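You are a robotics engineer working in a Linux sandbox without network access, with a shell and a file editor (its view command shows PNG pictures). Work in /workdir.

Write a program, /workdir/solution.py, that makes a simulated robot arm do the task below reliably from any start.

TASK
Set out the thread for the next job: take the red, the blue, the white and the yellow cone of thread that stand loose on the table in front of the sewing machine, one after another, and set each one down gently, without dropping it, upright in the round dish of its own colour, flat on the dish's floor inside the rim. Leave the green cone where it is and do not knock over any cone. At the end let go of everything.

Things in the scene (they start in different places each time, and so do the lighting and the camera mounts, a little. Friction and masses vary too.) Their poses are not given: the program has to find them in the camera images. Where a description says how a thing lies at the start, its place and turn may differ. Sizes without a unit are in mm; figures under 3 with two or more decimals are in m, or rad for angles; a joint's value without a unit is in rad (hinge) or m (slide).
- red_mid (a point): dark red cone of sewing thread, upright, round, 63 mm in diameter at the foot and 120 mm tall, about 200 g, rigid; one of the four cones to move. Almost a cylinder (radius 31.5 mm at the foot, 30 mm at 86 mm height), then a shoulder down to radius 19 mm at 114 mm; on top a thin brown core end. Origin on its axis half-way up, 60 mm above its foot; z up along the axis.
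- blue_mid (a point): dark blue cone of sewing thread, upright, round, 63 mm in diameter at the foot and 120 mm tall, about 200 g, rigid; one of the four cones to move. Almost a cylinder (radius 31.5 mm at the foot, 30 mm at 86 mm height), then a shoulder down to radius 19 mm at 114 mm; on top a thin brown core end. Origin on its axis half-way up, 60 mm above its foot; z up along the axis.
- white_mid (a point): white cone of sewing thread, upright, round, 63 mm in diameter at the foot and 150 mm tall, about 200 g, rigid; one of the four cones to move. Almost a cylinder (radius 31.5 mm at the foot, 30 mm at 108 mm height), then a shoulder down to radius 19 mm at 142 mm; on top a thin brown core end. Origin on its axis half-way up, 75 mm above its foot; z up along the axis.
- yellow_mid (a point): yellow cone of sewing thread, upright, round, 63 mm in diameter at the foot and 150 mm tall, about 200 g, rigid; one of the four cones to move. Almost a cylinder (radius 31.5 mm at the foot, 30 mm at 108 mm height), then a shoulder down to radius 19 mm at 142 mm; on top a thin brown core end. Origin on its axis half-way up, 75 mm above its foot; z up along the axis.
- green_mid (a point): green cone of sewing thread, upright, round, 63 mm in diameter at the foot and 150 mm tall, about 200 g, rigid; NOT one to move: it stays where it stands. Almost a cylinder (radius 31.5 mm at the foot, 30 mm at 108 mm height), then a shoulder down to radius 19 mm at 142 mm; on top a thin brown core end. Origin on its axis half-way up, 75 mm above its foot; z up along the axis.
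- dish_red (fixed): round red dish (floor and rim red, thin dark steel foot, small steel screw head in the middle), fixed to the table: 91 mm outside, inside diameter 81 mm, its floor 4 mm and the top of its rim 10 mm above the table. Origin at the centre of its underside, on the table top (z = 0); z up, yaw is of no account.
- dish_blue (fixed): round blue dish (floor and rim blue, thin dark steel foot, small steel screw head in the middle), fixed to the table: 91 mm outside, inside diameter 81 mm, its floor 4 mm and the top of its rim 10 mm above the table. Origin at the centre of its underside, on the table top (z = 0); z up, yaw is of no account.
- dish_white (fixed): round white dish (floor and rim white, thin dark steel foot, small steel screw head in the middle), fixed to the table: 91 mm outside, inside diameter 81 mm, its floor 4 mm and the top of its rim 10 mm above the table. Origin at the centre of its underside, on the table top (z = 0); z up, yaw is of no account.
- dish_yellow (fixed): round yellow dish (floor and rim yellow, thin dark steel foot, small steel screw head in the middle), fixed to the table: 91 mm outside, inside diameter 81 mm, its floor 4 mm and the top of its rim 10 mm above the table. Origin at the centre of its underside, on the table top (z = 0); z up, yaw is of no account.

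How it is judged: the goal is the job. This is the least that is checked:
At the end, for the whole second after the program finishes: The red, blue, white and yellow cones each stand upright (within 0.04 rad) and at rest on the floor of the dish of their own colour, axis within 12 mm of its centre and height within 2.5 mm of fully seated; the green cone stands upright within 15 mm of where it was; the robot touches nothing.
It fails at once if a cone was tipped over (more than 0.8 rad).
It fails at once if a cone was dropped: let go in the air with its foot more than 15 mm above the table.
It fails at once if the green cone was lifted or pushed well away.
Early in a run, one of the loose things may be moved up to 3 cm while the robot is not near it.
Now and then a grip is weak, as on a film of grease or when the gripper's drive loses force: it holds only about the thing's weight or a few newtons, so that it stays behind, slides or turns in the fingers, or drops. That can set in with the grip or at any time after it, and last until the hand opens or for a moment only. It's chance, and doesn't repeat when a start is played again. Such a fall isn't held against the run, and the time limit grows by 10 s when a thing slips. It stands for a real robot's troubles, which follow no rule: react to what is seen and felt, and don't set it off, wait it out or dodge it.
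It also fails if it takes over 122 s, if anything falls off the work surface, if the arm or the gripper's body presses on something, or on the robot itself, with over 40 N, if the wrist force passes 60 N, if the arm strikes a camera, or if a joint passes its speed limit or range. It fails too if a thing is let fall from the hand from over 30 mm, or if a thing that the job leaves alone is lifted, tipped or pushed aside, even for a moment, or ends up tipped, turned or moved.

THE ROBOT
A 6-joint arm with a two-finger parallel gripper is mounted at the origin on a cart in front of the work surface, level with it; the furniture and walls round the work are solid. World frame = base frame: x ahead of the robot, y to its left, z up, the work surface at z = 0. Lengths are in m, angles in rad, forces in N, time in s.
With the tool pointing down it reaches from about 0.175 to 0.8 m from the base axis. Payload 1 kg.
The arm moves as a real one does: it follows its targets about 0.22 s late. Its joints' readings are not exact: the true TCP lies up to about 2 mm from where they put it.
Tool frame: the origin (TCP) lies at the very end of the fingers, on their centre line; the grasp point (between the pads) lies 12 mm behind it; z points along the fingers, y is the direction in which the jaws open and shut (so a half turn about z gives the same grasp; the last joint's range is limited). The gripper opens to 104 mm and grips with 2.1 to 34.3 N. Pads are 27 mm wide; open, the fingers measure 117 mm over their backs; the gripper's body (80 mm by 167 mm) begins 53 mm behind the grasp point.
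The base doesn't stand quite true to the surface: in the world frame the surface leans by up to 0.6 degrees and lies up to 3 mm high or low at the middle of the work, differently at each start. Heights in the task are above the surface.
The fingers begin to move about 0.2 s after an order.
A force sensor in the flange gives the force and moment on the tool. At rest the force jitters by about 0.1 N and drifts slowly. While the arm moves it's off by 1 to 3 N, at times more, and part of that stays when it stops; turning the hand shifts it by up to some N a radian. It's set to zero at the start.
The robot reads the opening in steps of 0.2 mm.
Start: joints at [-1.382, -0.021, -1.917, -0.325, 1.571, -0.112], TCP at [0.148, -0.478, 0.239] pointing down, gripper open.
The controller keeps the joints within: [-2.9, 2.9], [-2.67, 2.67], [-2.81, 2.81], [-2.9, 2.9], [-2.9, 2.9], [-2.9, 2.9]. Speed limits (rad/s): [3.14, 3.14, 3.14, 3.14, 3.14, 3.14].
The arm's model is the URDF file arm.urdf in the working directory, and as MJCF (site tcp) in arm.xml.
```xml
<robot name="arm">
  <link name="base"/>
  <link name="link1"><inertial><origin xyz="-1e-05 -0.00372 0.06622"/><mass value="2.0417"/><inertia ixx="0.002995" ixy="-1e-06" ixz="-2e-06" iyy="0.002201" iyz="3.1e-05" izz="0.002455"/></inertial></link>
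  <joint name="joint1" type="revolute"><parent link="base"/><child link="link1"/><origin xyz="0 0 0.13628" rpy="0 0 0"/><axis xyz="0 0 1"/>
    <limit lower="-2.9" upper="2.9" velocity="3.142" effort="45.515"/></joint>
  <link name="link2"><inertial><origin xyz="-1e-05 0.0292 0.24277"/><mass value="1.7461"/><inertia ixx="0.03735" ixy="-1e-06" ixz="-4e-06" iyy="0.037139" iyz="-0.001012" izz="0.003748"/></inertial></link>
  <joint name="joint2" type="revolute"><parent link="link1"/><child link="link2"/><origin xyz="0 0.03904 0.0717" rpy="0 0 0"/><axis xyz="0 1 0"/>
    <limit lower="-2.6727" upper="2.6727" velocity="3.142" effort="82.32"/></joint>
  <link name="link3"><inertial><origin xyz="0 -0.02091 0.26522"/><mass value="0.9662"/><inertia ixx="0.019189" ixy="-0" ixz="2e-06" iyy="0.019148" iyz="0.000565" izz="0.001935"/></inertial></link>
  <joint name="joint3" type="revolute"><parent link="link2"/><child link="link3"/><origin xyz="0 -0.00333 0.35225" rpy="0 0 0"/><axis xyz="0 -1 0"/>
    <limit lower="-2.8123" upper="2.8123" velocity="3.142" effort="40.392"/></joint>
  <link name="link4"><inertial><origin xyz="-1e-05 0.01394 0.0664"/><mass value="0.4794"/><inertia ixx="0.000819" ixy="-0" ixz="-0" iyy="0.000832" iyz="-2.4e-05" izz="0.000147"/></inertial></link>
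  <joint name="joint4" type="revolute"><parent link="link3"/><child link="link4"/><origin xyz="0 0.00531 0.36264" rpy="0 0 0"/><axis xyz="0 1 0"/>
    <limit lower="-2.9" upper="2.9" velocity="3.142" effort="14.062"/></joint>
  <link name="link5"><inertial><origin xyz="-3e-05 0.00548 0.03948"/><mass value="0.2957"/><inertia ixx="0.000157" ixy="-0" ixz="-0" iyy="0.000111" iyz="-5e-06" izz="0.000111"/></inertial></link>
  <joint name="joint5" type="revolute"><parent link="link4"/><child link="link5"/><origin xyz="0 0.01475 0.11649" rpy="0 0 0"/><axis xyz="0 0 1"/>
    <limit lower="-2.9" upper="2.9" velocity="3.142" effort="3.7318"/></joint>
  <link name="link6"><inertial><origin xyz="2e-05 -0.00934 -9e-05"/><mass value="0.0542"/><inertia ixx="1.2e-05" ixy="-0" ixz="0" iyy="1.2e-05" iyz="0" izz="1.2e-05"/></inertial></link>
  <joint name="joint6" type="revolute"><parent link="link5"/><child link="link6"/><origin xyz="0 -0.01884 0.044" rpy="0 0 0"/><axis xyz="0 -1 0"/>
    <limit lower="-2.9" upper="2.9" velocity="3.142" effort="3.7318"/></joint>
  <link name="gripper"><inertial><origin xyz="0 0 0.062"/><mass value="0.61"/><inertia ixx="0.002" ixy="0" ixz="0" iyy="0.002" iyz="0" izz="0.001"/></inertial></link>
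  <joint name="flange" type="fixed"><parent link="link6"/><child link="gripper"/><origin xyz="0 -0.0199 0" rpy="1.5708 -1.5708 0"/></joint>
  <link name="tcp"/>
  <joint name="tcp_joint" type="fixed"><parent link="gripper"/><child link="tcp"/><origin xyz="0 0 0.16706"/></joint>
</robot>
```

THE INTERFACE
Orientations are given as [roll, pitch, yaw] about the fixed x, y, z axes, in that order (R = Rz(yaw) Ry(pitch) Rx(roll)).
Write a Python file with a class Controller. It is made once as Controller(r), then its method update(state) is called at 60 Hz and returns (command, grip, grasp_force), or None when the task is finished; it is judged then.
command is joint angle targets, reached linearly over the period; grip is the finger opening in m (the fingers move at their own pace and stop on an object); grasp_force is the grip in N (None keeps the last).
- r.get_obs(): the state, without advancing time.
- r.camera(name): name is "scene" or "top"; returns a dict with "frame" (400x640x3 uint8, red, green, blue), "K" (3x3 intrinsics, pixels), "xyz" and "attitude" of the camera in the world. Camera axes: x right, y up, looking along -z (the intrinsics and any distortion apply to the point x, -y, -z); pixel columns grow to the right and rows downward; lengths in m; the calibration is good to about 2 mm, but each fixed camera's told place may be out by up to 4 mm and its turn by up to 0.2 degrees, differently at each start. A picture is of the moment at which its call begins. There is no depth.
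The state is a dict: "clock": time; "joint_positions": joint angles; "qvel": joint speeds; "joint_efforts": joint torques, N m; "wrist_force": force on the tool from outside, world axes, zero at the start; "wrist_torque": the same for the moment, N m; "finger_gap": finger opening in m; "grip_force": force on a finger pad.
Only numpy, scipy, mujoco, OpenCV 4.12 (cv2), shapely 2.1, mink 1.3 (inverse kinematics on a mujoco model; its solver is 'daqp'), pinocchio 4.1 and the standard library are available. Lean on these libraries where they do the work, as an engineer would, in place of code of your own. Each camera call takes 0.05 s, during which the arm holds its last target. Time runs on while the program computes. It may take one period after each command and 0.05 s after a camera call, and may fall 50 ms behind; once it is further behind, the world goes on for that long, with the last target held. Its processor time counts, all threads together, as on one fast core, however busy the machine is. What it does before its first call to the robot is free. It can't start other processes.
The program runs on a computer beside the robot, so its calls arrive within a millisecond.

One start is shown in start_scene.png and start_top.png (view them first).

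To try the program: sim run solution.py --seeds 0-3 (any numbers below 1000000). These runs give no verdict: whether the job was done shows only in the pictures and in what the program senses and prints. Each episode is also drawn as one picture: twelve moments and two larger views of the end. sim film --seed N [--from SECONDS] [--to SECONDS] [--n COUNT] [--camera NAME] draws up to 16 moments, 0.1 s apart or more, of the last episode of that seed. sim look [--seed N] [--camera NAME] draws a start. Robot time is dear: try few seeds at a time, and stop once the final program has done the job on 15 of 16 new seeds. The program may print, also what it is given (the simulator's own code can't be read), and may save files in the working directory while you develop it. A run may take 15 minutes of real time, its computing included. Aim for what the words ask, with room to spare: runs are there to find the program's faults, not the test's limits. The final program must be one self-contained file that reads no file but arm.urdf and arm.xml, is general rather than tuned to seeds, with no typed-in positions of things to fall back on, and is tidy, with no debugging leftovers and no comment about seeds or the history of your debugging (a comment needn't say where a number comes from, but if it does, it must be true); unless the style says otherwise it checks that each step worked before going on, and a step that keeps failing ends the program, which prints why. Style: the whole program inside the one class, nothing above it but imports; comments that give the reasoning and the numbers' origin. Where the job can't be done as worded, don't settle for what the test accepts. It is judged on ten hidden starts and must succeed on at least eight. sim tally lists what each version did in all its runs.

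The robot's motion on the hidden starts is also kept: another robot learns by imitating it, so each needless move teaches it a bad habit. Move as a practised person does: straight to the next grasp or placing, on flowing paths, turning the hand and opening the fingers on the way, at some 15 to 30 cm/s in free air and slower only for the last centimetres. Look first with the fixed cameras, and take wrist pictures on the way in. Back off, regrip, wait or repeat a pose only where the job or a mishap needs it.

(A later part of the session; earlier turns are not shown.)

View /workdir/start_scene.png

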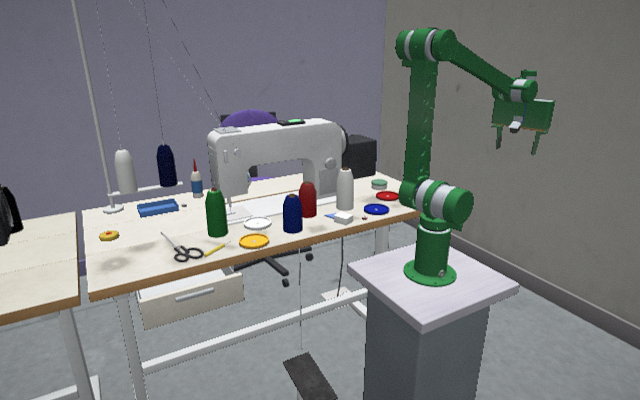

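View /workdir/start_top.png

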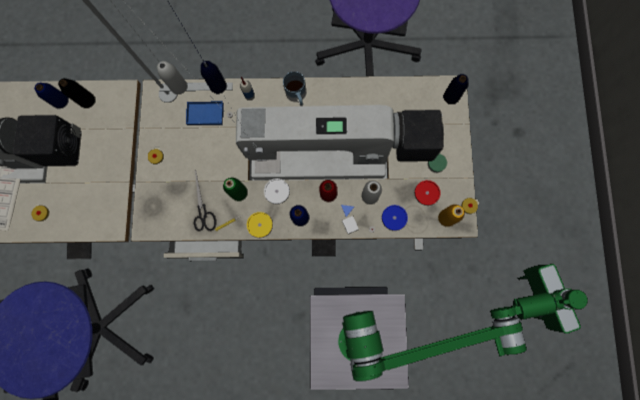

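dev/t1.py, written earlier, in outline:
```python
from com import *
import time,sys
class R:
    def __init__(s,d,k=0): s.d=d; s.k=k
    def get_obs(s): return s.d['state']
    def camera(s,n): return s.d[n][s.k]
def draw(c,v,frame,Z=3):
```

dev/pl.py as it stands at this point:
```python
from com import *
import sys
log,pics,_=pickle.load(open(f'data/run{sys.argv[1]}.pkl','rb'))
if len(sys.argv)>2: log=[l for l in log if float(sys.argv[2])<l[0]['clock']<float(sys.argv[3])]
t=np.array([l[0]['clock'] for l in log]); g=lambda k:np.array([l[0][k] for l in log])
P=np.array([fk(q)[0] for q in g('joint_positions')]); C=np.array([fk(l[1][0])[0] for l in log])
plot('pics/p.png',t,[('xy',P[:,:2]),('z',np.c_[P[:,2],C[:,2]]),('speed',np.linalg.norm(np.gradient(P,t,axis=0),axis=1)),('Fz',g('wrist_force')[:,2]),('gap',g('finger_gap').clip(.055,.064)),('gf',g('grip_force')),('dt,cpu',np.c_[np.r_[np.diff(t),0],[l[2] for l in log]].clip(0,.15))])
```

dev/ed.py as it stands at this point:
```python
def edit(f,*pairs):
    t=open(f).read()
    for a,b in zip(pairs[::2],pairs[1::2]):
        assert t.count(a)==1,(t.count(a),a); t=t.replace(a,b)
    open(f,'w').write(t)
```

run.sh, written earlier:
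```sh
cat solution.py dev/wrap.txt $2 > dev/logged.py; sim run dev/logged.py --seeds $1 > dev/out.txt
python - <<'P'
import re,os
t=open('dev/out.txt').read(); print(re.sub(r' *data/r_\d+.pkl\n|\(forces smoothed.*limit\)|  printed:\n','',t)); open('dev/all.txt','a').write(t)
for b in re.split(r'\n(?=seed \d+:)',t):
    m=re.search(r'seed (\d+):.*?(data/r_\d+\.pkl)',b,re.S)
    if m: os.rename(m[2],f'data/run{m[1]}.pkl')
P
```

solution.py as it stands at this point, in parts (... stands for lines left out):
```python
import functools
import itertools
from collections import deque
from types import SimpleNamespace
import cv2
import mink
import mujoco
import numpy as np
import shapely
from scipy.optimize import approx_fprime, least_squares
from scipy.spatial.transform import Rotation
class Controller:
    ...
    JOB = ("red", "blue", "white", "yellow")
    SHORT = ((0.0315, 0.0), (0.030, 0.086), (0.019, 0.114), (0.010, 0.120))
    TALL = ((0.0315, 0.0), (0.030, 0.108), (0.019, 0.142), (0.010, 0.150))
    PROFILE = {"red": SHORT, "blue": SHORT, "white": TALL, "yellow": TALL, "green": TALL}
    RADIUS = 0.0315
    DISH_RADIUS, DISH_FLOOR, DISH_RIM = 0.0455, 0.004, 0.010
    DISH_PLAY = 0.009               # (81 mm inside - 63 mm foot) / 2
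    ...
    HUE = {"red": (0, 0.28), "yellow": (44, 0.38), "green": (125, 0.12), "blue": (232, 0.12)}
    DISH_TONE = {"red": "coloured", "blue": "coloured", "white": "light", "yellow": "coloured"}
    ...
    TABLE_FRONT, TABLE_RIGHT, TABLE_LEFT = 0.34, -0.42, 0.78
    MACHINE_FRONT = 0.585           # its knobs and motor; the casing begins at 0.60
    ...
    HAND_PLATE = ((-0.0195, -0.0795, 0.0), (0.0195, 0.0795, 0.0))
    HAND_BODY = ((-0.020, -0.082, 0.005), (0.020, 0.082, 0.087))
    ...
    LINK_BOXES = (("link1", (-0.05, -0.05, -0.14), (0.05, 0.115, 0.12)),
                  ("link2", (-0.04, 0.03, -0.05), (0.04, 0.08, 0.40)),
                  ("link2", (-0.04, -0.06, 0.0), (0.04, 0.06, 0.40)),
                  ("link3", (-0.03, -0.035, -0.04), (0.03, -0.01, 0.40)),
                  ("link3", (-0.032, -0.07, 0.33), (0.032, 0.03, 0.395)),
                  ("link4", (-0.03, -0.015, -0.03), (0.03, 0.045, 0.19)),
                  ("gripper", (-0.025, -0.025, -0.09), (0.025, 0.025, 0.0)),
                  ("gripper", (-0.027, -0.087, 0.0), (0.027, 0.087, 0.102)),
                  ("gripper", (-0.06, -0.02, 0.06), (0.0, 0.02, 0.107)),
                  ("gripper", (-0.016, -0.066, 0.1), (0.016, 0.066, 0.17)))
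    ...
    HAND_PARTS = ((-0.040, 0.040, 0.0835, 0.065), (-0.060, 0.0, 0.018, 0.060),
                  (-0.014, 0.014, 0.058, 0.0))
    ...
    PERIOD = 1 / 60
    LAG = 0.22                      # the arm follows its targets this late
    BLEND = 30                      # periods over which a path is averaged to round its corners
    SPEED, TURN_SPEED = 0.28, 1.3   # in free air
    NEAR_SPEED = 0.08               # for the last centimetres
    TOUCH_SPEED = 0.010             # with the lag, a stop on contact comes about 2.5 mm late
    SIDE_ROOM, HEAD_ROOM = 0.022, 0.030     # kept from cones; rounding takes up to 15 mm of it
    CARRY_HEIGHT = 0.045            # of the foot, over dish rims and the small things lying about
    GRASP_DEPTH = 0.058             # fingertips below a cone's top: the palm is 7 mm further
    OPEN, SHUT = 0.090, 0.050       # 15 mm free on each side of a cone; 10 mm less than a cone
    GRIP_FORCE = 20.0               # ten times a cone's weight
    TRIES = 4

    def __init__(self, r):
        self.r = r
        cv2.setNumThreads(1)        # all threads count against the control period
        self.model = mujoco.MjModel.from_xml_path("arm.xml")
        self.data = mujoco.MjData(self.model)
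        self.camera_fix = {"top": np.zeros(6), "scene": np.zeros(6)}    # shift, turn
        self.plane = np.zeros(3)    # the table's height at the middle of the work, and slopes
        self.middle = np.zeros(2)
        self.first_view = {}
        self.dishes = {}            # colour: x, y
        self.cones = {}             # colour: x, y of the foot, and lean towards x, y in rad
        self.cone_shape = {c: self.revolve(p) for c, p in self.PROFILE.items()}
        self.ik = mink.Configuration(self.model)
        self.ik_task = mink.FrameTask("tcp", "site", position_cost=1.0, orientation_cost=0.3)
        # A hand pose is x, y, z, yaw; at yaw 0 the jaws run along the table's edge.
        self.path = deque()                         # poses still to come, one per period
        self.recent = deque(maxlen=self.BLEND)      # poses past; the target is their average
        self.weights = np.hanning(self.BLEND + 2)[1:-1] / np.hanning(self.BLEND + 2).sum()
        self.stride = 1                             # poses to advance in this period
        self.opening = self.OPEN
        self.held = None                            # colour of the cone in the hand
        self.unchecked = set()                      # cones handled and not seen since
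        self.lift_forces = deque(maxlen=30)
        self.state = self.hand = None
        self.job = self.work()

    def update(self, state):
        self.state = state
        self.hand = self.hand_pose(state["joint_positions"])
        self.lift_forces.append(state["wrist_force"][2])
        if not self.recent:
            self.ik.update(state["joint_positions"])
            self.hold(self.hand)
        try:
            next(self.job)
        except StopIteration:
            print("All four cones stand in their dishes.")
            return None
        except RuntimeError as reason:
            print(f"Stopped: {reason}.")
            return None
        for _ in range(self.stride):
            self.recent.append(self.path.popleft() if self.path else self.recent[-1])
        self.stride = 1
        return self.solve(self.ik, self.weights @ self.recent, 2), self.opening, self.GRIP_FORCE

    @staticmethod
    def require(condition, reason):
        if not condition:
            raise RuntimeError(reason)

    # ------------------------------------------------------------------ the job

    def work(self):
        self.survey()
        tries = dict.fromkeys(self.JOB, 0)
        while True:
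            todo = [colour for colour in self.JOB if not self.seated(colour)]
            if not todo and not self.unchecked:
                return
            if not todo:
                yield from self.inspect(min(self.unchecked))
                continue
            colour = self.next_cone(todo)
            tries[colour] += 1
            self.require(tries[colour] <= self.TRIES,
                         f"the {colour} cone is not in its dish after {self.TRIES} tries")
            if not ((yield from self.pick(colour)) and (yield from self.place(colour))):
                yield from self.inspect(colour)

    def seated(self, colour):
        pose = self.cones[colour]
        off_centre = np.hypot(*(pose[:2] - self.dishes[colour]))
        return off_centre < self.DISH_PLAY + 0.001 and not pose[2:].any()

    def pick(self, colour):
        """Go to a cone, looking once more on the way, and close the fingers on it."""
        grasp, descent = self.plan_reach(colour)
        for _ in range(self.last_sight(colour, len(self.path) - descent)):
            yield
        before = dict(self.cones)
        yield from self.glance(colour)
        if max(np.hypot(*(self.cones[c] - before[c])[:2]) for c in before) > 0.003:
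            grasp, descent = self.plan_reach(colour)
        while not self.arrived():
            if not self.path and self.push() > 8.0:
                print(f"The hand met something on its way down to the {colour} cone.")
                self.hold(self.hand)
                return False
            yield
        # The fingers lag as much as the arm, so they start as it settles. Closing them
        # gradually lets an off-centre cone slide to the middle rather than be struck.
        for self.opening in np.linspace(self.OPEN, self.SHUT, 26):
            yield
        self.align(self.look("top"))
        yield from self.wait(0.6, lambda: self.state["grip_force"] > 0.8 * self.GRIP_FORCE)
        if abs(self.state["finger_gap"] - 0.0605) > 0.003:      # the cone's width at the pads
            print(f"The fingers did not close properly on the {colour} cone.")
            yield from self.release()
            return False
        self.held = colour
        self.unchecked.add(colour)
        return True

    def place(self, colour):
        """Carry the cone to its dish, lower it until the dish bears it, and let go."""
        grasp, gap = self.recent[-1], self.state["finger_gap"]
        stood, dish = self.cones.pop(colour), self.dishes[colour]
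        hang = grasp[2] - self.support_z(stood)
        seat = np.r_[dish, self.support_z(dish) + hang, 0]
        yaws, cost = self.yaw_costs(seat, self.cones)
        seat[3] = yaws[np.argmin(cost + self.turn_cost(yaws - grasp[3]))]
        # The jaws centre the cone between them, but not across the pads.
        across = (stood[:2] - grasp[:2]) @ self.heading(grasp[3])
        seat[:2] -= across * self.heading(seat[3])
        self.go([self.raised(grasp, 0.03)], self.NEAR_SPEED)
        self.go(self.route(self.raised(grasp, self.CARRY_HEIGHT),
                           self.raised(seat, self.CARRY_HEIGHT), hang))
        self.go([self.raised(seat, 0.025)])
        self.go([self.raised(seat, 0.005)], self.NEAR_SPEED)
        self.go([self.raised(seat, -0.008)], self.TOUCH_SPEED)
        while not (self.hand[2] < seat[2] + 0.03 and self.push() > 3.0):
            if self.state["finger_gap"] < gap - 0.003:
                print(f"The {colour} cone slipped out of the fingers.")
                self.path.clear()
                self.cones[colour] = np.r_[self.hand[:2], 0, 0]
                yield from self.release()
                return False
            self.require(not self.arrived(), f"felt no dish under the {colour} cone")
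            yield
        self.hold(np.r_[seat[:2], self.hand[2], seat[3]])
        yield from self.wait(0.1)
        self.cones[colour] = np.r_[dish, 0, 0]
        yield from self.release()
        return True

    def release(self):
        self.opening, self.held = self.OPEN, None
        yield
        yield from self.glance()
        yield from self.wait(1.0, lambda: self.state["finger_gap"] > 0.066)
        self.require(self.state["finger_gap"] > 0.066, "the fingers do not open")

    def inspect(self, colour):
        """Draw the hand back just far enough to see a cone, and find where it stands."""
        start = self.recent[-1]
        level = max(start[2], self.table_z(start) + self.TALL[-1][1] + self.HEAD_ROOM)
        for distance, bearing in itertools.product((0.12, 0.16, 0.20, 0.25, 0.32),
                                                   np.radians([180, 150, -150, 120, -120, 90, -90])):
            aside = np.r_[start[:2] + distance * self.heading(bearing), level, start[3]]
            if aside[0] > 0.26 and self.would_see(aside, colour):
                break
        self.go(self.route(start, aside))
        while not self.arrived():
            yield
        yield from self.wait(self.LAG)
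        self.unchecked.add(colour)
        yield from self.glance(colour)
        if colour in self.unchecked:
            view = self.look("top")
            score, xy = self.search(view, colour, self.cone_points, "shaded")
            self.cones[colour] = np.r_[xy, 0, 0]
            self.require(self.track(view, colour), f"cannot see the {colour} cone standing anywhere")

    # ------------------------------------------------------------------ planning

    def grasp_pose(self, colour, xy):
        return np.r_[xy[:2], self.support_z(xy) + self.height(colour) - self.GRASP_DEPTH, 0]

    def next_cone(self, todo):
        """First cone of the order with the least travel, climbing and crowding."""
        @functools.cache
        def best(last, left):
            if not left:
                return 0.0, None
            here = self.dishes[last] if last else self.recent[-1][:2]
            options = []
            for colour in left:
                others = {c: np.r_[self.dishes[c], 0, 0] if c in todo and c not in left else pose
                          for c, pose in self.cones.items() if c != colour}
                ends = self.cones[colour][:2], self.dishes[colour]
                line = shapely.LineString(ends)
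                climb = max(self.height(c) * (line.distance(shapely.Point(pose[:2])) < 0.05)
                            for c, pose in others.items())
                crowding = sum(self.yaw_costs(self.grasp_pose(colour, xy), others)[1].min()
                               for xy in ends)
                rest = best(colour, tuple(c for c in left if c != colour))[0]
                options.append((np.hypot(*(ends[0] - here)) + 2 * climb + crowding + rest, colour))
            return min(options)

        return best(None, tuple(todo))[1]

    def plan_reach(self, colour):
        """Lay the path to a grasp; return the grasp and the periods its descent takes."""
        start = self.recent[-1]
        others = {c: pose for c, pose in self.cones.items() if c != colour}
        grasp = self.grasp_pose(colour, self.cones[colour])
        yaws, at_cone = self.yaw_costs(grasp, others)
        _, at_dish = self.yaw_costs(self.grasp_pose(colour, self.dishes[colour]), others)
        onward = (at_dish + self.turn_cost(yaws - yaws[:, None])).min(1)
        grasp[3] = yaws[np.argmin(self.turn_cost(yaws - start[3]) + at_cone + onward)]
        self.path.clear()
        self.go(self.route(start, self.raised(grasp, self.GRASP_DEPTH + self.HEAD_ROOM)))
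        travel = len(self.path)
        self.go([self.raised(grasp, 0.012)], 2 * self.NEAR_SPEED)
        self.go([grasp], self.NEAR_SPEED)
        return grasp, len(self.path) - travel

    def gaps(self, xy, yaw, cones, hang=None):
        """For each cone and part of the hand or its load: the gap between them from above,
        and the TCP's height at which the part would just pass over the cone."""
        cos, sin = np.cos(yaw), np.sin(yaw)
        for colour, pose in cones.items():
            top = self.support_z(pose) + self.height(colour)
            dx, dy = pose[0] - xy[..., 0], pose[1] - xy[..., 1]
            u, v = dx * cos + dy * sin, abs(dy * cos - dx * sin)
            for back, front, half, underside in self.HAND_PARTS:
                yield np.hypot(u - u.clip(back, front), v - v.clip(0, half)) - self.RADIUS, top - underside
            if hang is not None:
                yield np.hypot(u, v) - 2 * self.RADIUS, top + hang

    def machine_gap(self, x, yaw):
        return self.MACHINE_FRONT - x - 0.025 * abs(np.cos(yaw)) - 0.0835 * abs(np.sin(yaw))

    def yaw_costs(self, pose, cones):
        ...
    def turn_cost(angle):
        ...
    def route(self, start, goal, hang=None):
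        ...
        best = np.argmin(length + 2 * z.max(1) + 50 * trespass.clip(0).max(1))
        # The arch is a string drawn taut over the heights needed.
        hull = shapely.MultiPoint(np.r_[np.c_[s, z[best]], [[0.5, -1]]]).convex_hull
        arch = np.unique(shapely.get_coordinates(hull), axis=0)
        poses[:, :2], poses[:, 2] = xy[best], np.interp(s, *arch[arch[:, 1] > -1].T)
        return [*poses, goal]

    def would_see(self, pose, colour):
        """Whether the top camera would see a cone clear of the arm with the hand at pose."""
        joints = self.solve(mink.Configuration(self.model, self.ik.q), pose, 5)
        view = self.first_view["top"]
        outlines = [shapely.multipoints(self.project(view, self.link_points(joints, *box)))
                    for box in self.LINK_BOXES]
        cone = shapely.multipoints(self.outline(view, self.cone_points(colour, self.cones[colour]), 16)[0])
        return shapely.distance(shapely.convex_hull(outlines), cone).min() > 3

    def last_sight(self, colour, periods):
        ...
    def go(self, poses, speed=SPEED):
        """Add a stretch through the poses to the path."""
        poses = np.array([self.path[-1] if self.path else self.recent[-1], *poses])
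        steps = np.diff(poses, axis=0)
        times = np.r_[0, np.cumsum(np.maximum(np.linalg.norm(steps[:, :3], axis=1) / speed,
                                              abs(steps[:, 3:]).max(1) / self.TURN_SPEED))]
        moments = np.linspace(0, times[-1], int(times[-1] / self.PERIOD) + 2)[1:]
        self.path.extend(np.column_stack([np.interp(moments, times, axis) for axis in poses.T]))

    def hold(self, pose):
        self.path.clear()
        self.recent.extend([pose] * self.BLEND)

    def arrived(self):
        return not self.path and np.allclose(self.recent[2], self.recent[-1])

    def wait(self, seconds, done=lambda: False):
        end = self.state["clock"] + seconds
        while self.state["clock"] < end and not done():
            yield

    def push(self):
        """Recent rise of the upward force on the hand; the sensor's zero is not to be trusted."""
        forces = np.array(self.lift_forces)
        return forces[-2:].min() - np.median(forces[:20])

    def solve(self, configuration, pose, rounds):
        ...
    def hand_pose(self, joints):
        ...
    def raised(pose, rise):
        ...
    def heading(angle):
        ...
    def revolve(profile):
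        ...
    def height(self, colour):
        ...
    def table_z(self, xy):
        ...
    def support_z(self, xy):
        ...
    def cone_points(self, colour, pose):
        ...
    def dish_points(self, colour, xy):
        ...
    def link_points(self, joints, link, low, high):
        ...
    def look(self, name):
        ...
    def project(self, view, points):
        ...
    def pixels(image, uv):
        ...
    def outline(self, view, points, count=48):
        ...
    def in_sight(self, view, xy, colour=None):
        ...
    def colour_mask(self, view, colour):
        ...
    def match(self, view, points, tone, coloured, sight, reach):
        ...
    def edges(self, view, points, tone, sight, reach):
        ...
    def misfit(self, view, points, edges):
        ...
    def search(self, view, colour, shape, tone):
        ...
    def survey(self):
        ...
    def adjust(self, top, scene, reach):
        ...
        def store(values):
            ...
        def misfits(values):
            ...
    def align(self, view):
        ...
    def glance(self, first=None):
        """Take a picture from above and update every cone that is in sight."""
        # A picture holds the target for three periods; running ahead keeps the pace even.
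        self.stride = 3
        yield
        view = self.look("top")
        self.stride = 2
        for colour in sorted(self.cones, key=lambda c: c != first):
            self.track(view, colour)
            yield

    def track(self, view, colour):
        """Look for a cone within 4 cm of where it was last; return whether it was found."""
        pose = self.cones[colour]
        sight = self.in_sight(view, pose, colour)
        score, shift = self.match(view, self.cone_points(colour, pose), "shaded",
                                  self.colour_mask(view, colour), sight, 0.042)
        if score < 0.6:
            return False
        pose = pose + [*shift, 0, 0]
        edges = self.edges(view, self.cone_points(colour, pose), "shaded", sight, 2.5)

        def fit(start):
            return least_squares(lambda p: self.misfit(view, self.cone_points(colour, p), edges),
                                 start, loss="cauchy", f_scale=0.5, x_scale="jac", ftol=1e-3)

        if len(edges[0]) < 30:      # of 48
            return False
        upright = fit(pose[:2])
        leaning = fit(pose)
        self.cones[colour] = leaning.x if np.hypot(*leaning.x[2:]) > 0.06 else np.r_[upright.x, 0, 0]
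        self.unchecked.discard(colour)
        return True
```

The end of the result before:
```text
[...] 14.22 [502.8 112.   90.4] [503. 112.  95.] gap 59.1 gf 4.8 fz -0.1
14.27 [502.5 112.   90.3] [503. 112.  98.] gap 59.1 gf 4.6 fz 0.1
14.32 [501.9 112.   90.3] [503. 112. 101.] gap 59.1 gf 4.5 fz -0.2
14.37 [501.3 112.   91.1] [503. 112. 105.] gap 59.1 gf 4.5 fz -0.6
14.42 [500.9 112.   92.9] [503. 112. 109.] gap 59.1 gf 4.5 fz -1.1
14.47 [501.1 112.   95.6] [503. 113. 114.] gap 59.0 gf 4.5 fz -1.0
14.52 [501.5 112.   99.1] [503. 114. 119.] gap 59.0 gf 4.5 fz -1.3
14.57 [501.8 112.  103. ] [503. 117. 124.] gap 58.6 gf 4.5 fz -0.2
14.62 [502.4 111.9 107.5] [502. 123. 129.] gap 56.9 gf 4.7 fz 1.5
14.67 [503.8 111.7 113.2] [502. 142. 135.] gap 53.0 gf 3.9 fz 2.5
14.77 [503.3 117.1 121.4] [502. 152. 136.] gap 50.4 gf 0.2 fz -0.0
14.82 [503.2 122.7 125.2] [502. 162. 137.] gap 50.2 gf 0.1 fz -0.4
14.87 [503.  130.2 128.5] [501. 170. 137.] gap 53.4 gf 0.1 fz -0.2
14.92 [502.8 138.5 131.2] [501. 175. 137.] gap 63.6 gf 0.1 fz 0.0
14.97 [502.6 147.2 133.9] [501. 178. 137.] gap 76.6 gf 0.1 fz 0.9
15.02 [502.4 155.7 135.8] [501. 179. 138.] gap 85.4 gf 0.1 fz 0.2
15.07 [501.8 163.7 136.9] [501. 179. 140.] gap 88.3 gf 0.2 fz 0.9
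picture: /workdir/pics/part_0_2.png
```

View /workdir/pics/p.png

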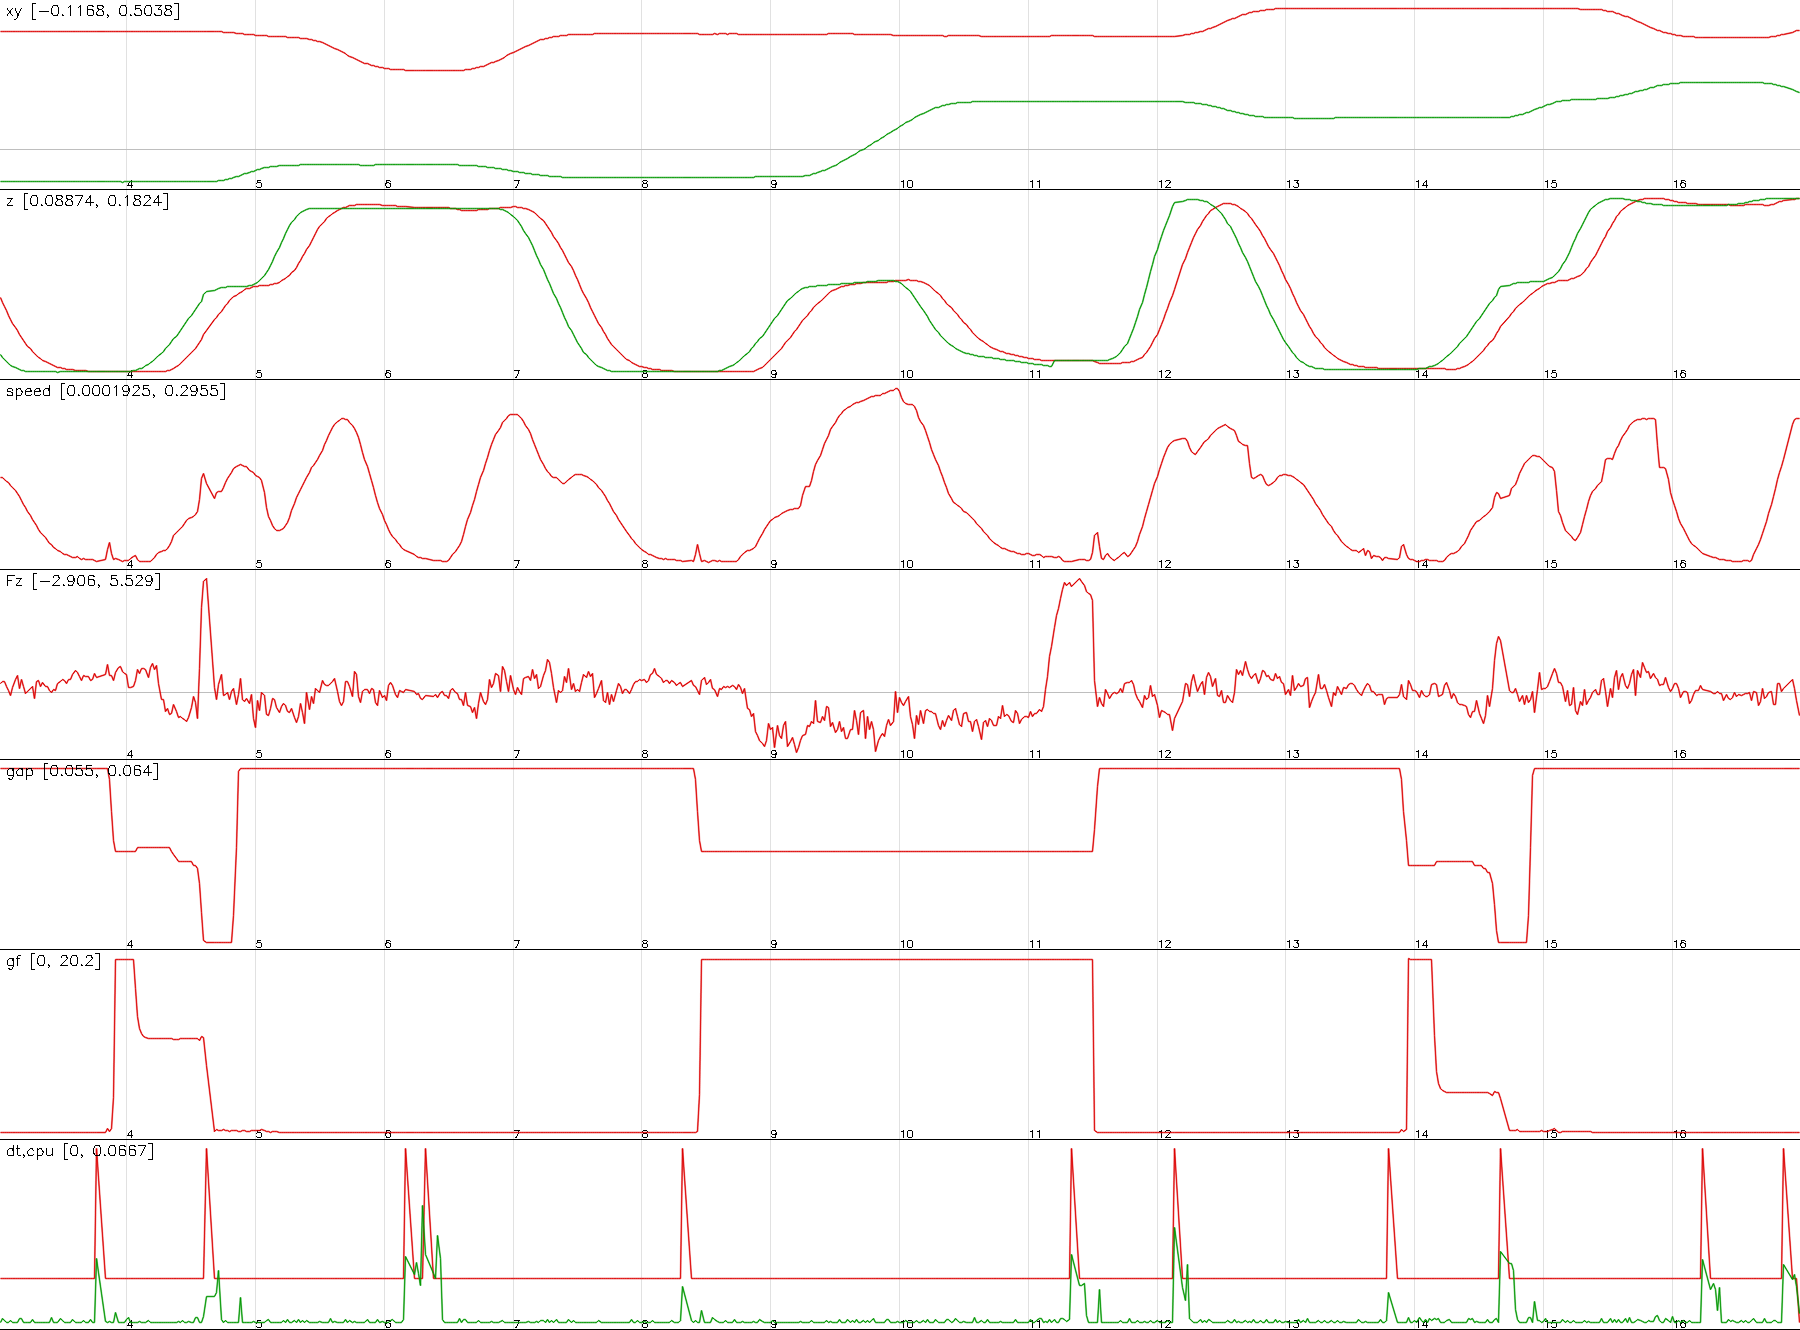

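```bash
cd /workdir; cat > dev/replay.py <<'E'
from t1 import *
import solution,itertools
for s in sys.argv[1:]:
    log,pics,_=pickle.load(open(f'data/run{s}.pkl','rb'))
    print(s,[(k,round(np.ptp([l[0]['finger_gap'] for l in g])*1e3,1),round(min(l[0]['grip_force'] for l in g),1),round(g[0][0]['finger_gap']*1e3,1)) for k,g in ((k,list(g)) for k,g in itertools.groupby(log,lambda l:l[3])) if k].__repr__().replace('np.float64',''))
    r=R({'state':pics[0][1],'top':[pics[0][2]],'scene':[pics[1][2]]}); c=Controller(r); c.survey(); start=dict(c.cones)
    ls=solution.least_squares; last=[]
    def spy(*a,**k): x=ls(*a,**k); last.append(x); return x
    solution.least_squares=spy; m=c.match; sc=[]
    def ms(*a): x=m(*a); sc.append(x[0]); return x
    c.match=ms
    T={k:[l[0]['clock'] for l in log if l[3]==k] for k in c.PROFILE}; out={}
    for n,st,p in pics[2:]:
        r.d={'state':st,'top':[p]}; v=c.look('top')
        for k in c.PROFILE:
            ph='free' if not T[k] or st['clock']<T[k][0] else 'dish' if st['clock']>T[k][-1] else None
            if ph is None: continue
            if ph=='dish': c.cones[k]=np.r_[c.dishes[k],0,0]
            if c.track(v,k): out.setdefault((k,ph),[]).append((np.hypot(*last[-1].x[2:]),sc[-1],len(last[-1].fun)))
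    solution.least_squares=ls
    print('   ',' | '.join('%s %s n%d lean %.3f sc %.2f'%(k[0][0],k[1],len(v),max(x[0] for x in v),min(x[1] for x in v)) for k,v in sorted(out.items())))
E
OMP_NUM_THREADS=1 python dev/replay.py 0 1 2 3 4; python dev/pl.py 1
```

View /workdir/pics/p.png

```text
0 [('red', (0.0), 20.0, 59.5), ('yellow', (2.0), 4.7, 59.5), ('yellow', (0.0), 20.0, 59.3), ('blue', (0.0), 20.0, 59.7), ('white', (0.0), 20.0, 59.1)]
    b dish n3 lean 0.033 sc 1.00 | b free n11 lean 0.034 sc 1.00 | g free n14 lean 0.015 sc 0.97 | r dish n13 lean 0.010 sc 1.00 | r free n1 lean 0.006 sc 1.00 | w dish n1 lean 0.054 sc 0.90 | w free n10 lean 0.005 sc 1.00 | y dish n6 lean 0.015 sc 0.91 | y free n4 lean 0.015 sc 1.00
1 [('red', (0.0), 19.9, 59.1), ('blue', (0.2), 16.9, 58.8), ('yellow', (0.0), 20.0, 59.5), ('white', (0.2), 20.0, 59.0)]
    b dish n6 lean 0.021 sc 1.00 | b free n4 lean 0.022 sc 1.00 | g free n12 lean 0.017 sc 0.96 | r dish n7 lean 0.016 sc 1.00 | r free n1 lean 0.018 sc 1.00 | w dish n1 lean 0.005 sc 1.00 | w free n9 lean 0.015 sc 0.98 | y dish n3 lean 0.002 sc 1.00 | y free n5 lean 0.003 sc 1.00
2 [('yellow', (1.9), 10.7, 59.7), ('yellow', (0.0), 20.0, 59.7), ('white', (2.2), 4.3, 59.0), ('white', (0.0), 20.0, 59.0), ('red', (0.2), 20.0, 59.5), ('blue', (0.0), 20.0, 59.3)]
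    b dish n1 lean 0.021 sc 1.00 | b free n15 lean 0.019 sc 1.00 | g free n21 lean 0.021 sc 0.88 | r dish n3 lean 0.014 sc 0.99 | r free n12 lean 0.021 sc 1.00 | w dish n7 lean 0.048 sc 0.94 | w free n8 lean 0.041 sc 0.92 | y dish n10 lean 0.018 sc 1.00 | y free n1 lean 0.008 sc 1.00
3 [('red', (0.0), 20.0, 59.5), ('white', (0.0), 20.0, 59.3), ('yellow', (0.0), 20.0, 59.1), ('blue', (0.2), 20.0, 59.5)]
    b dish n1 lean 0.033 sc 1.00 | b free n8 lean 0.034 sc 0.97 | g free n12 lean 0.017 sc 0.95 | r dish n10 lean 0.030 sc 1.00 | r free n1 lean 0.029 sc 1.00 | w dish n4 lean 0.008 sc 1.00 | w free n4 lean 0.006 sc 1.00 | y dish n3 lean 0.020 sc 1.00 | y free n6 lean 0.018 sc 1.00
4 [('yellow', (0.2), 20.0, 59.7), ('blue', (0.0), 19.7, 58.8), ('white', (0.2), 18.5, 58.8), ('red', (0.0), 20.0, 59.5)]
    b dish n5 lean 0.021 sc 1.00 | b free n3 lean 0.019 sc 1.00 | g free n13 lean 0.008 sc 0.94 | r dish n1 lean 0.005 sc 1.00 | r free n9 lean 0.016 sc 1.00 | w dish n4 lean 0.012 sc 0.89 | w free n7 lean 0.010 sc 0.99 | y dish n8 lean 0.003 sc 0.93 | y free n1 lean 0.007 sc 0.85
```

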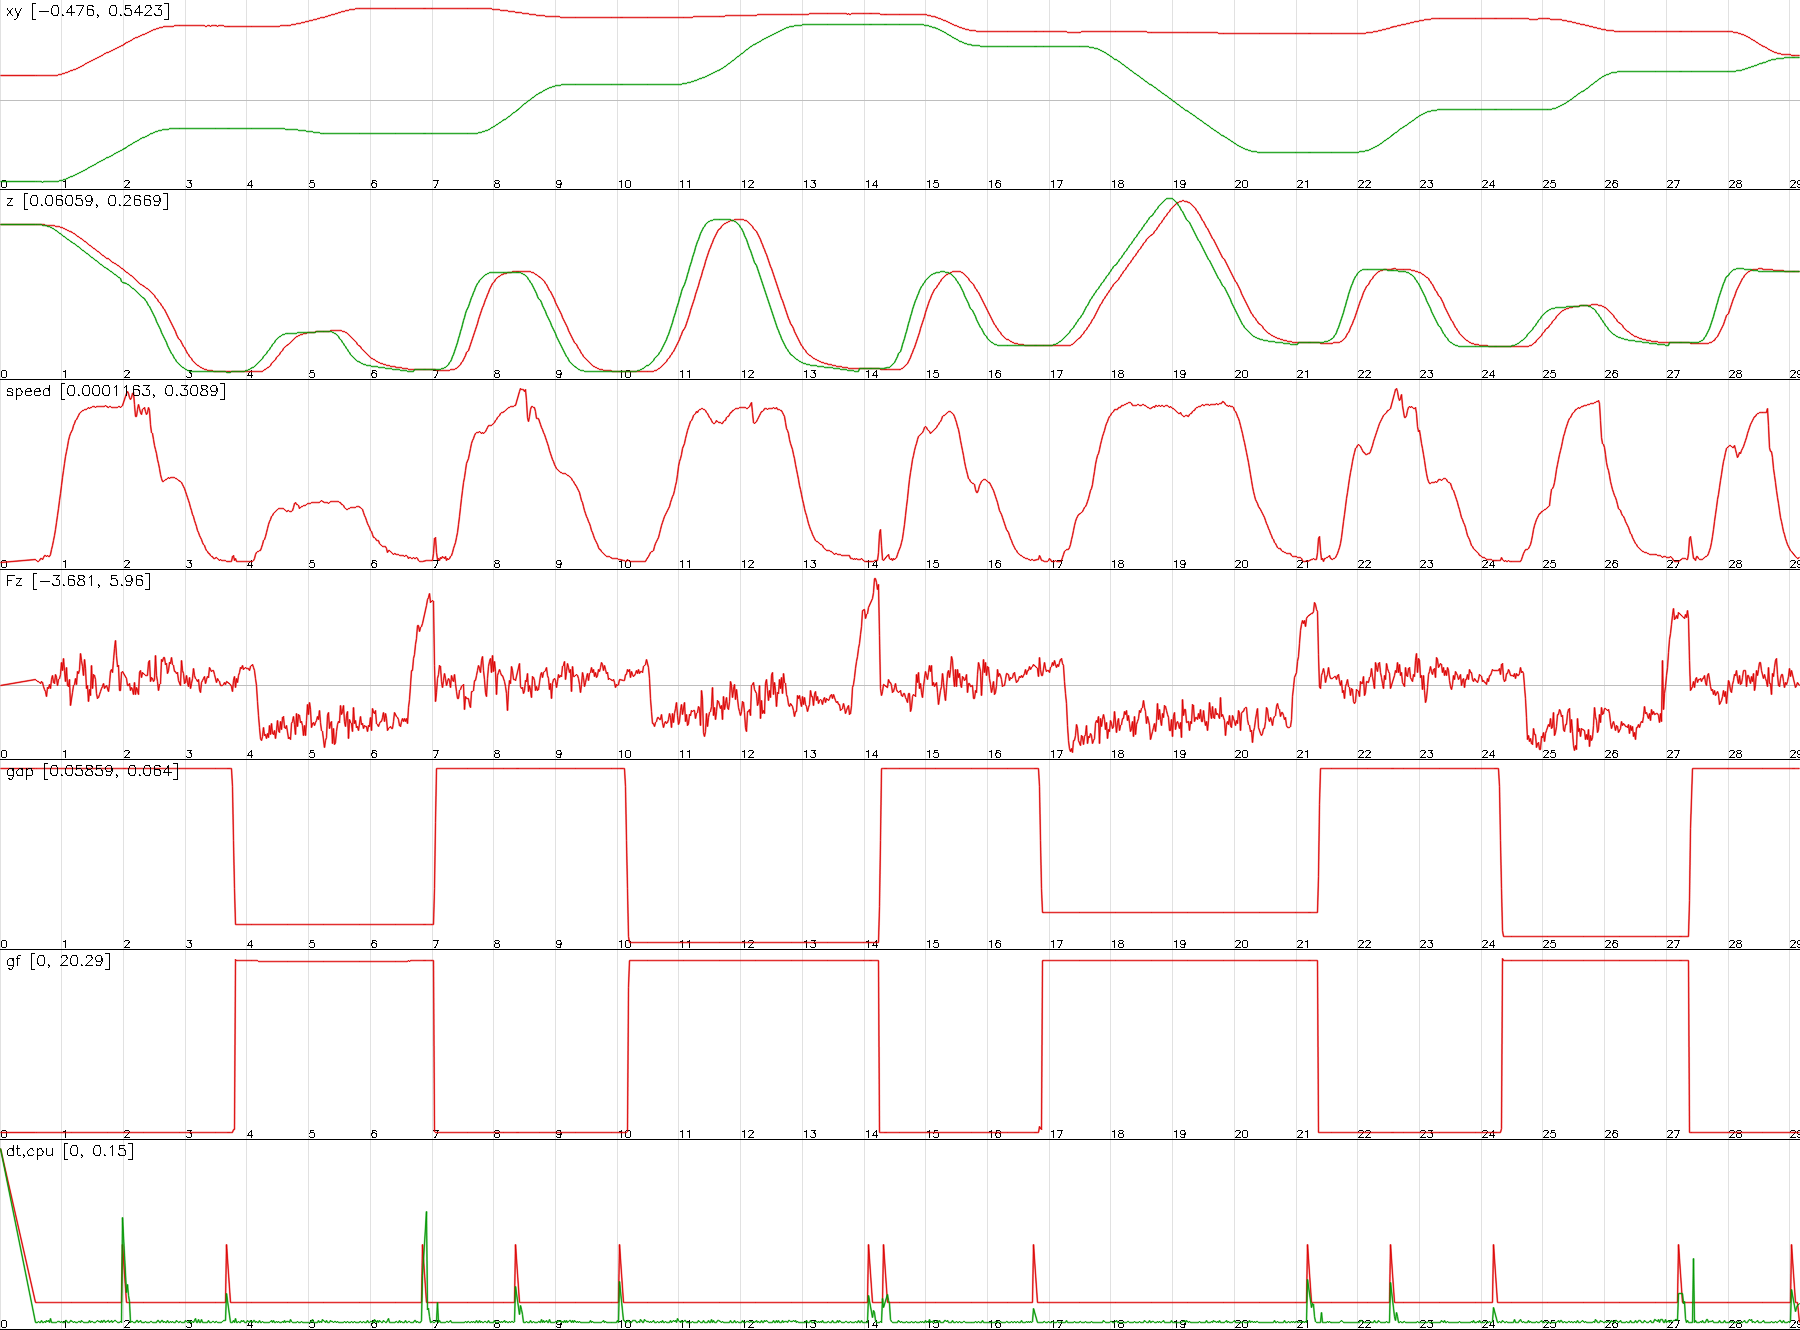

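```bash
cd /workdir; cat > dev/e4.py <<'E'
from ed import edit
t=open('solution.py').read()
def between(a,b): return t[t.index(a):t.index(b)]
edit('solution.py',
between('    def work(self)','    def next_cone'),
'''    def work(self):
        self.survey()
        while True:
            todo = [colour for colour in self.JOB if not self.seated(colour)]
            if todo:
                yield from self.transfer(self.next_cone(todo))
            elif self.unchecked:
                yield from self.inspect(min(self.unchecked), 3)
            else:
                return

    def seated(self, colour):
        pose = self.cones[colour]
        off_centre = np.hypot(*(pose[:2] - self.dishes[colour]))
        return off_centre < self.DISH_PLAY + 0.001 and not pose[2:].any()

    def mishap(self, colour, what):
        print(f"The {colour} cone: {what}.")
        self.mishaps[colour] += 1
        self.require(self.mishaps[colour] < self.TRIES,
                     f"the {colour} cone is not in its dish after {self.TRIES} tries")

    def transfer(self, colour):
        """One go at moving a cone; after a mishap, find out where it has got to."""
        if colour in self.delivered:
            self.delivered.remove(colour)
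            self.mishap(colour, "it is not flat in its dish")
        grasp = yield from self.reach(colour)
        while grasp is not None and (yield from self.grip(colour)):
            outcome = yield from self.carry(colour, grasp)
            yield from self.release()
            if outcome == "delivered":
                self.delivered.add(colour)
                return
            self.mishap(colour, outcome)
            if outcome == self.LOST:
                break
            # It stands between the open fingers again, ready for a fresh grip.
            self.go([grasp], self.NEAR_SPEED)
            if not (yield from self.descend(colour)):
                break
        yield from self.inspect(colour, 15)

    def reach(self, colour):
        """Bring the open fingers round a cone, looking once more on the way; return the grasp."""
        grasp, descent = self.plan_reach(colour)
        for _ in range(self.last_sight(colour, len(self.path) - descent)):
            yield
        before = dict(self.cones)
        yield from self.glance(colour)
        if max(np.hypot(*(self.cones[c] - before[c])[:2]) for c in before) > 0.003:
            grasp, _ = self.plan_reach(colour)
        return grasp if (yield from self.descend(colour)) else None

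    def descend(self, colour):
        """Finish the path to a grasp, unless the hand comes down on something."""
        while not self.arrived():
            if self.push() > 6.0:       # twice the sensor's error in motion
                self.hold(self.hand)
                self.mishap(colour, "the hand met something on its way down")
                return False
            yield
        return True

    def grip(self, colour):
        # The fingers lag as much as the arm, so they start as it settles. Closing them
        # gradually lets an off-centre cone slide to the middle rather than be struck.
        for opening in np.linspace(self.OPEN, self.SHUT, 26):
            self.opening = opening
            yield
        self.align(self.look("top"))
        yield from self.wait(0.5, lambda: not self.grip_is_slack())
        self.unchecked.add(colour)
        if abs(self.state["finger_gap"] - 0.060) < 0.004:       # the cone's width at the pads
            return True
        yield from self.release()
        self.mishap(colour, "the fingers did not close properly on it")
        return False

    def carry(self, colour, grasp):
        """Take the cone to its dish and lower it until the dish bears it; say how that ended."""
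        stood, dish = self.cones.pop(colour), self.dishes[colour]
        hang = grasp[2] - self.support_z(stood)
        seat = np.r_[dish, self.support_z(dish) + hang, 0]
        yaws, cost = self.yaw_costs(seat, self.cones)
        seat[3] = yaws[np.argmin(cost + self.turn_cost(yaws - grasp[3]))]
        # The jaws centre the cone between them, but not across the pads.
        across = (stood[:2] - grasp[:2]) @ self.heading(grasp[3])
        seat[:2] -= across * self.heading(seat[3])
        self.go([self.raised(grasp, 0.025)], self.NEAR_SPEED)
        self.go(self.route(self.raised(grasp, self.CARRY_HEIGHT),
                           self.raised(seat, self.CARRY_HEIGHT - self.DISH_FLOOR), hang))
        travel = len(self.path)
        self.lower(seat, 0.004)
        lowering = len(self.path) - travel

        gap, wary = self.state["finger_gap"], False
        outcome, rest = "delivered", np.r_[dish, 0, 0]
        while not self.arrived():
            if self.state["finger_gap"] < self.SHUT + 0.002 and self.state["grip_force"] < 1.0:
                self.hold(self.hand)
                self.cones[colour] = np.r_[self.hand[:2], 0, 0]
                return self.LOST
            # A sound grip keeps its force, and its gap to within a step of the reading.
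            if not wary and (self.grip_is_slack() or self.state["finger_gap"] < gap - 0.0007):
                wary = True
                if np.hypot(*(self.target() - grasp)[:2]) < 0.01:
                    outcome, rest, seat = "the grip was weak, so it was put back", stood, grasp
                    self.hold(np.r_[grasp[:2], self.hand[2], grasp[3]])
                for _ in range(min(lowering, len(self.path))):
                    self.path.pop()
                self.lower(seat, 0.035)     # it may have slid this far and still be held
            near = np.hypot(*(self.hand - seat)[:2]) < 0.006 and self.hand[2] < seat[2] + 0.04
            # Contact counts at once where it is due, but has to be plain if it comes early.
            if near and self.push() > (3.0 if self.hand[2] < seat[2] + 0.004 else 5.0):
                break
            yield
        else:
            self.require(wary, f"felt no dish under the {colour} cone")
        self.hold(np.r_[seat[:2], self.hand[2], seat[3]])
        self.cones[colour] = rest
        return outcome

    def release(self):
        """Open the fingers, and use the time they take for a look at the table."""
        self.opening = self.OPEN
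        yield from self.glance()
        yield from self.wait(1.0, lambda: self.state["finger_gap"] > 0.066)
        self.require(self.state["finger_gap"] > 0.066, "the fingers do not open")

    def inspect(self, colour, room):
        """Draw the hand back until a cone is in sight with room pixels to spare, and find it."""
        self.unchecked.add(colour)
        for spare in (room, 40):
            self.go(self.route(self.recent[-1], self.vantage(colour, spare)))
            while not self.arrived():
                yield
            yield from self.wait(self.LAG)
            yield from self.glance(colour)
            if colour in self.unchecked:
                view = self.look("top")
                _, xy = self.search(view, colour, self.cone_points, "shaded")
                self.track(view, colour, np.r_[xy, 0, 0])
            if colour not in self.unchecked:
                return
        raise RuntimeError(f"the {colour} cone is not standing anywhere in sight")

    # ------------------------------------------------------------------ planning

    def grasp_pose(self, colour, pose):
        """The TCP on the axis of a cone, as far down as the palm allows."""
        up = self.height(colour) - self.GRASP_DEPTH
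        lean = pose[2:] if len(pose) > 2 else 0
        return np.r_[pose[:2] + up * lean, self.support_z(pose) + up, 0]

    def vantage(self, colour, room):
        """The nearest pose above the cones and away from the machine that uncovers a cone."""
        start = self.recent[-1]
        level = max(start[2], self.table_z(start) + self.TALL[-1][1] + self.HEAD_ROOM)
        poses = [np.r_[start[:2] + distance * self.heading(bearing), level, start[3]]
                 for distance in (0.12, 0.16, 0.20, 0.25, 0.32)
                 for bearing in np.radians([180, 150, -150, 120, -120, 90, -90])]
        poses = [pose for pose in poses if pose[0] > 0.25 and np.hypot(*pose[:2]) < 0.72]
        return next((pose for pose in poses if self.would_see(pose, colour, room)), poses[-1])

''',
'def would_see(self, pose, colour):','def would_see(self, pose, colour, room=3):','cone).min() > 3','cone).min() > room',
'''    def hold(self, pose):
''','''    def lower(self, seat, doubt):
        """Add a descent that slows down for a contact up to doubt above the seat."""
        for rise, speed in ((doubt + 0.02, self.SPEED), (doubt, self.NEAR_SPEED),
                            (0.004, 2.5 * self.TOUCH_SPEED), (-0.007, self.TOUCH_SPEED)):
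            if self.path_end()[2] > seat[2] + max(rise, 0.002):
                self.go([self.raised(seat, rise)], speed)

    def path_end(self):
        return self.path[-1] if self.path else self.recent[-1]

    def target(self):
        return self.weights @ self.recent

    def hold(self, pose):
''',
'[self.path[-1] if self.path else self.recent[-1], *poses]','[self.path_end(), *poses]',
'self.solve(self.ik, self.weights @ self.recent, 2)','self.solve(self.ik, self.target(), 2)',
'''    def push(self):''','''    def grip_is_slack(self):
        return self.state["grip_force"] < 0.85 * self.GRIP_FORCE

    def push(self):''',
'''        self.held = None                            # colour of the cone in the hand
''','''        self.mishaps = dict.fromkeys(self.JOB, 0)
        self.delivered = set()                      # cones let go over their dishes
''',
'''    CARRY_HEIGHT = 0.045            # of the foot, over dish rims and the small things lying about
''','',
'''    OPEN, SHUT''','''    CARRY_HEIGHT = 0.068            # of the foot; the fingertips then clear a cone that slips out
    OPEN, SHUT''',
'    TRIES = 4\n','    TRIES = 5\n    LOST = "it slipped out of the fingers"\n',
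'            self.track(view, colour)\n','            self.track(view, colour, self.cones[colour])\n',
'''    def track(self, view, colour):
        """Look for a cone within 4 cm of where it was last; return whether it was found."""
        pose = self.cones[colour]
''','''    def track(self, view, colour, pose):
        """Look for a cone within 4 cm of a pose, and note where it is if it is plainly seen."""
''',
'''        if score < 0.6:
            return False''','''        if score < 0.7:
            return''',
t[t.index('        if len(edges[0]) < 30'):],
'''        if len(edges[0]) < 30:      # of 48
            return
        pose = fit(pose)
        # One side on a dish's rim makes a lean of 0.1 rad or more; the fit errs by up to 0.05.
        clear_of_rim = np.hypot(*(pose[:2] - self.dishes.get(colour, np.inf))) < 0.006
        if clear_of_rim or np.hypot(*pose[2:]) < 0.07:
            pose = np.r_[fit(pose[:2]), 0, 0]
        self.cones[colour] = pose
        self.unchecked.discard(colour)
''',
'x_scale="jac", ftol=1e-3)','x_scale="jac", ftol=1e-3).x')
edit('dev/wrap.txt','ok=Base.track(s,v,c,*k);','b=s.cones[c]; Base.track(s,v,c,*k); ok=s.cones[c] is not b;',
'    def hold(s,p):','''    held=None
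    def carry(s,c,g):
        s.held=c; o=yield from Base.carry(s,c,g); s.held=None
        L=[]
        for l in s.log[::-1]:
            if l[3]!=c: break
            L.append((l[0]['grip_force'],l[0]['finger_gap']*1e3))
        if L and (min(L)[0]<17 or np.ptp(L,axis=0)[1]>.5): s.note('WEAK',o,np.min(L,0).round(1))
        return o
    def hold(s,p):''',
"s.note('align',((s.dishes['red']-a)*1e3).round(1))","d=((s.dishes['red']-a)*1e3).round(1); (abs(d).max()>1.9 or not d.any()) and s.note('align',d)",
"s.note('plane',(s.plane*1e3).round(1),{k:v[:2].round(3).tolist() for k,v in s.cones.items()},{k:v.round(3).tolist() for k,v in s.dishes.items()})","s.note('plane',(s.plane*1e3).round(1))")
E
python dev/e4.py && bash dev/run.sh 5-8
```

```text
seed 5: ran (36.59 s, 0.92 s of it while the program computed)
  peaks : {'wrist_N': 6.69, 'joint_speed': 0.35}
    The blue cone: it is not flat in its dish.
    All four cones stand in their dishes.
    0.00 plane [-3.5 -0.6  5.5]
    6.18 hold blue dz 5.8 yaw -0.44
    8.50 track blue CHECK [  15.3   -6.9 -120.9   59.5]
    13.32 hold yellow dz -0.2 yaw -1.48
    13.43 track blue MOVED [  0.4   0.8  -5.3 -12.8]
    20.80 hold red dz -1.3 yaw 0.17
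    20.92 track yellow CHECK [2.8 2.3 0.  0. ]
    22.55 track red CHECK [0.5 0.4 0.  0. ]
    28.78 hold white dz -1.5 yaw 0.52
    33.38 hold blue dz -0.0 yaw 0.87
    33.50 track white CHECK [-1.4 -2.7  0.   0. ]
    35.10 track blue CHECK [ 2.3 -4.7  0.   0. ]
seed 6: ran (35.91 s, 0.74 s of it while the program computed)
  peaks : {'wrist_N': 6.2, 'joint_speed': 0.31}
    The red cone: it is not flat in its dish.
    All four cones stand in their dishes.
    0.00 plane [-0.  -1.4  5. ]
    8.72 hold white dz -1.3 yaw 0.44
    14.66 hold red dz 7.0 yaw 0.44
    14.78 track white CHECK [-0.2  1.7  0.   0. ]
    16.31 track red CHECK [-11.5  -8.8  86.1  59.8]
    21.61 hold yellow dz 2.0 yaw 0.26
    21.73 track red MOVED [ -0.7   0.7   7.6 -16.7]
    22.99 track red MOVED [-0.3 -0.8 11.5 23.2]
    23.11 track yellow CHECK [ 1.8 -4.3  0.   0. ]
    26.74 hold red dz -0.1 yaw 0.26
    32.76 hold blue dz 1.7 yaw 0.0
    32.88 track red CHECK [ 4.6 -2.1  0.   0. ]
    34.48 track blue CHECK [ 1.6 -1.1  0.   0. ]
seed 7: ran (28.42 s, 0.83 s of it while the program computed)
  peaks : {'wrist_N': 5.66, 'joint_speed': 0.24}
    All four cones stand in their dishes.
    0.00 plane [-1.5  2.1  7.6]
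    6.73 hold blue dz -0.0 yaw -0.44
    6.83 track yellow MOVED [23.1  8.2  0.   0. ]
    13.85 hold white dz 0.2 yaw -0.35
    13.97 track blue CHECK [2.  0.5 0.  0. ]
    18.93 hold yellow dz -0.0 yaw -0.26
    19.05 track white CHECK [0. 4. 0. 0.]
    25.18 hold red dz 1.6 yaw -0.44
    25.30 track yellow CHECK [1.3 2.7 0.  0. ]
    26.88 track red CHECK [1.9 3.1 0.  0. ]
seed 8: ran (27.95 s, 0.87 s of it while the program computed)
  peaks : {'wrist_N': 4.95, 'joint_speed': 0.33}
    All four cones stand in their dishes.
    0.00 plane [-1.2 -0.2 -0. ]
    2.57 track red MOVED [16.7  4.6  0.   0. ]
    8.32 hold red dz 0.2 yaw 0.0
    14.08 hold yellow dz 0.5 yaw -0.09
    14.20 track red CHECK [1.  2.9 0.  0. ]
    19.02 hold white dz 0.4 yaw -0.09
    19.13 track yellow CHECK [1.3 1.7 0.  0. ]
    20.73 track white CHECK [0.7 1.9 0.  0. ]
    24.78 hold blue dz -0.2 yaw -0.09
    26.52 track blue CHECK [ 1.2 -1.   0.   0. ]
seed 5 drawn, picture: /workdir/pics/film_22_5.png
seed 6 drawn, picture: /workdir/pics/film_22_6.png
seed 7 drawn, picture: /workdir/pics/film_22_7.png
seed 8 drawn, picture: /workdir/pics/film_22_8.png
4 run
```

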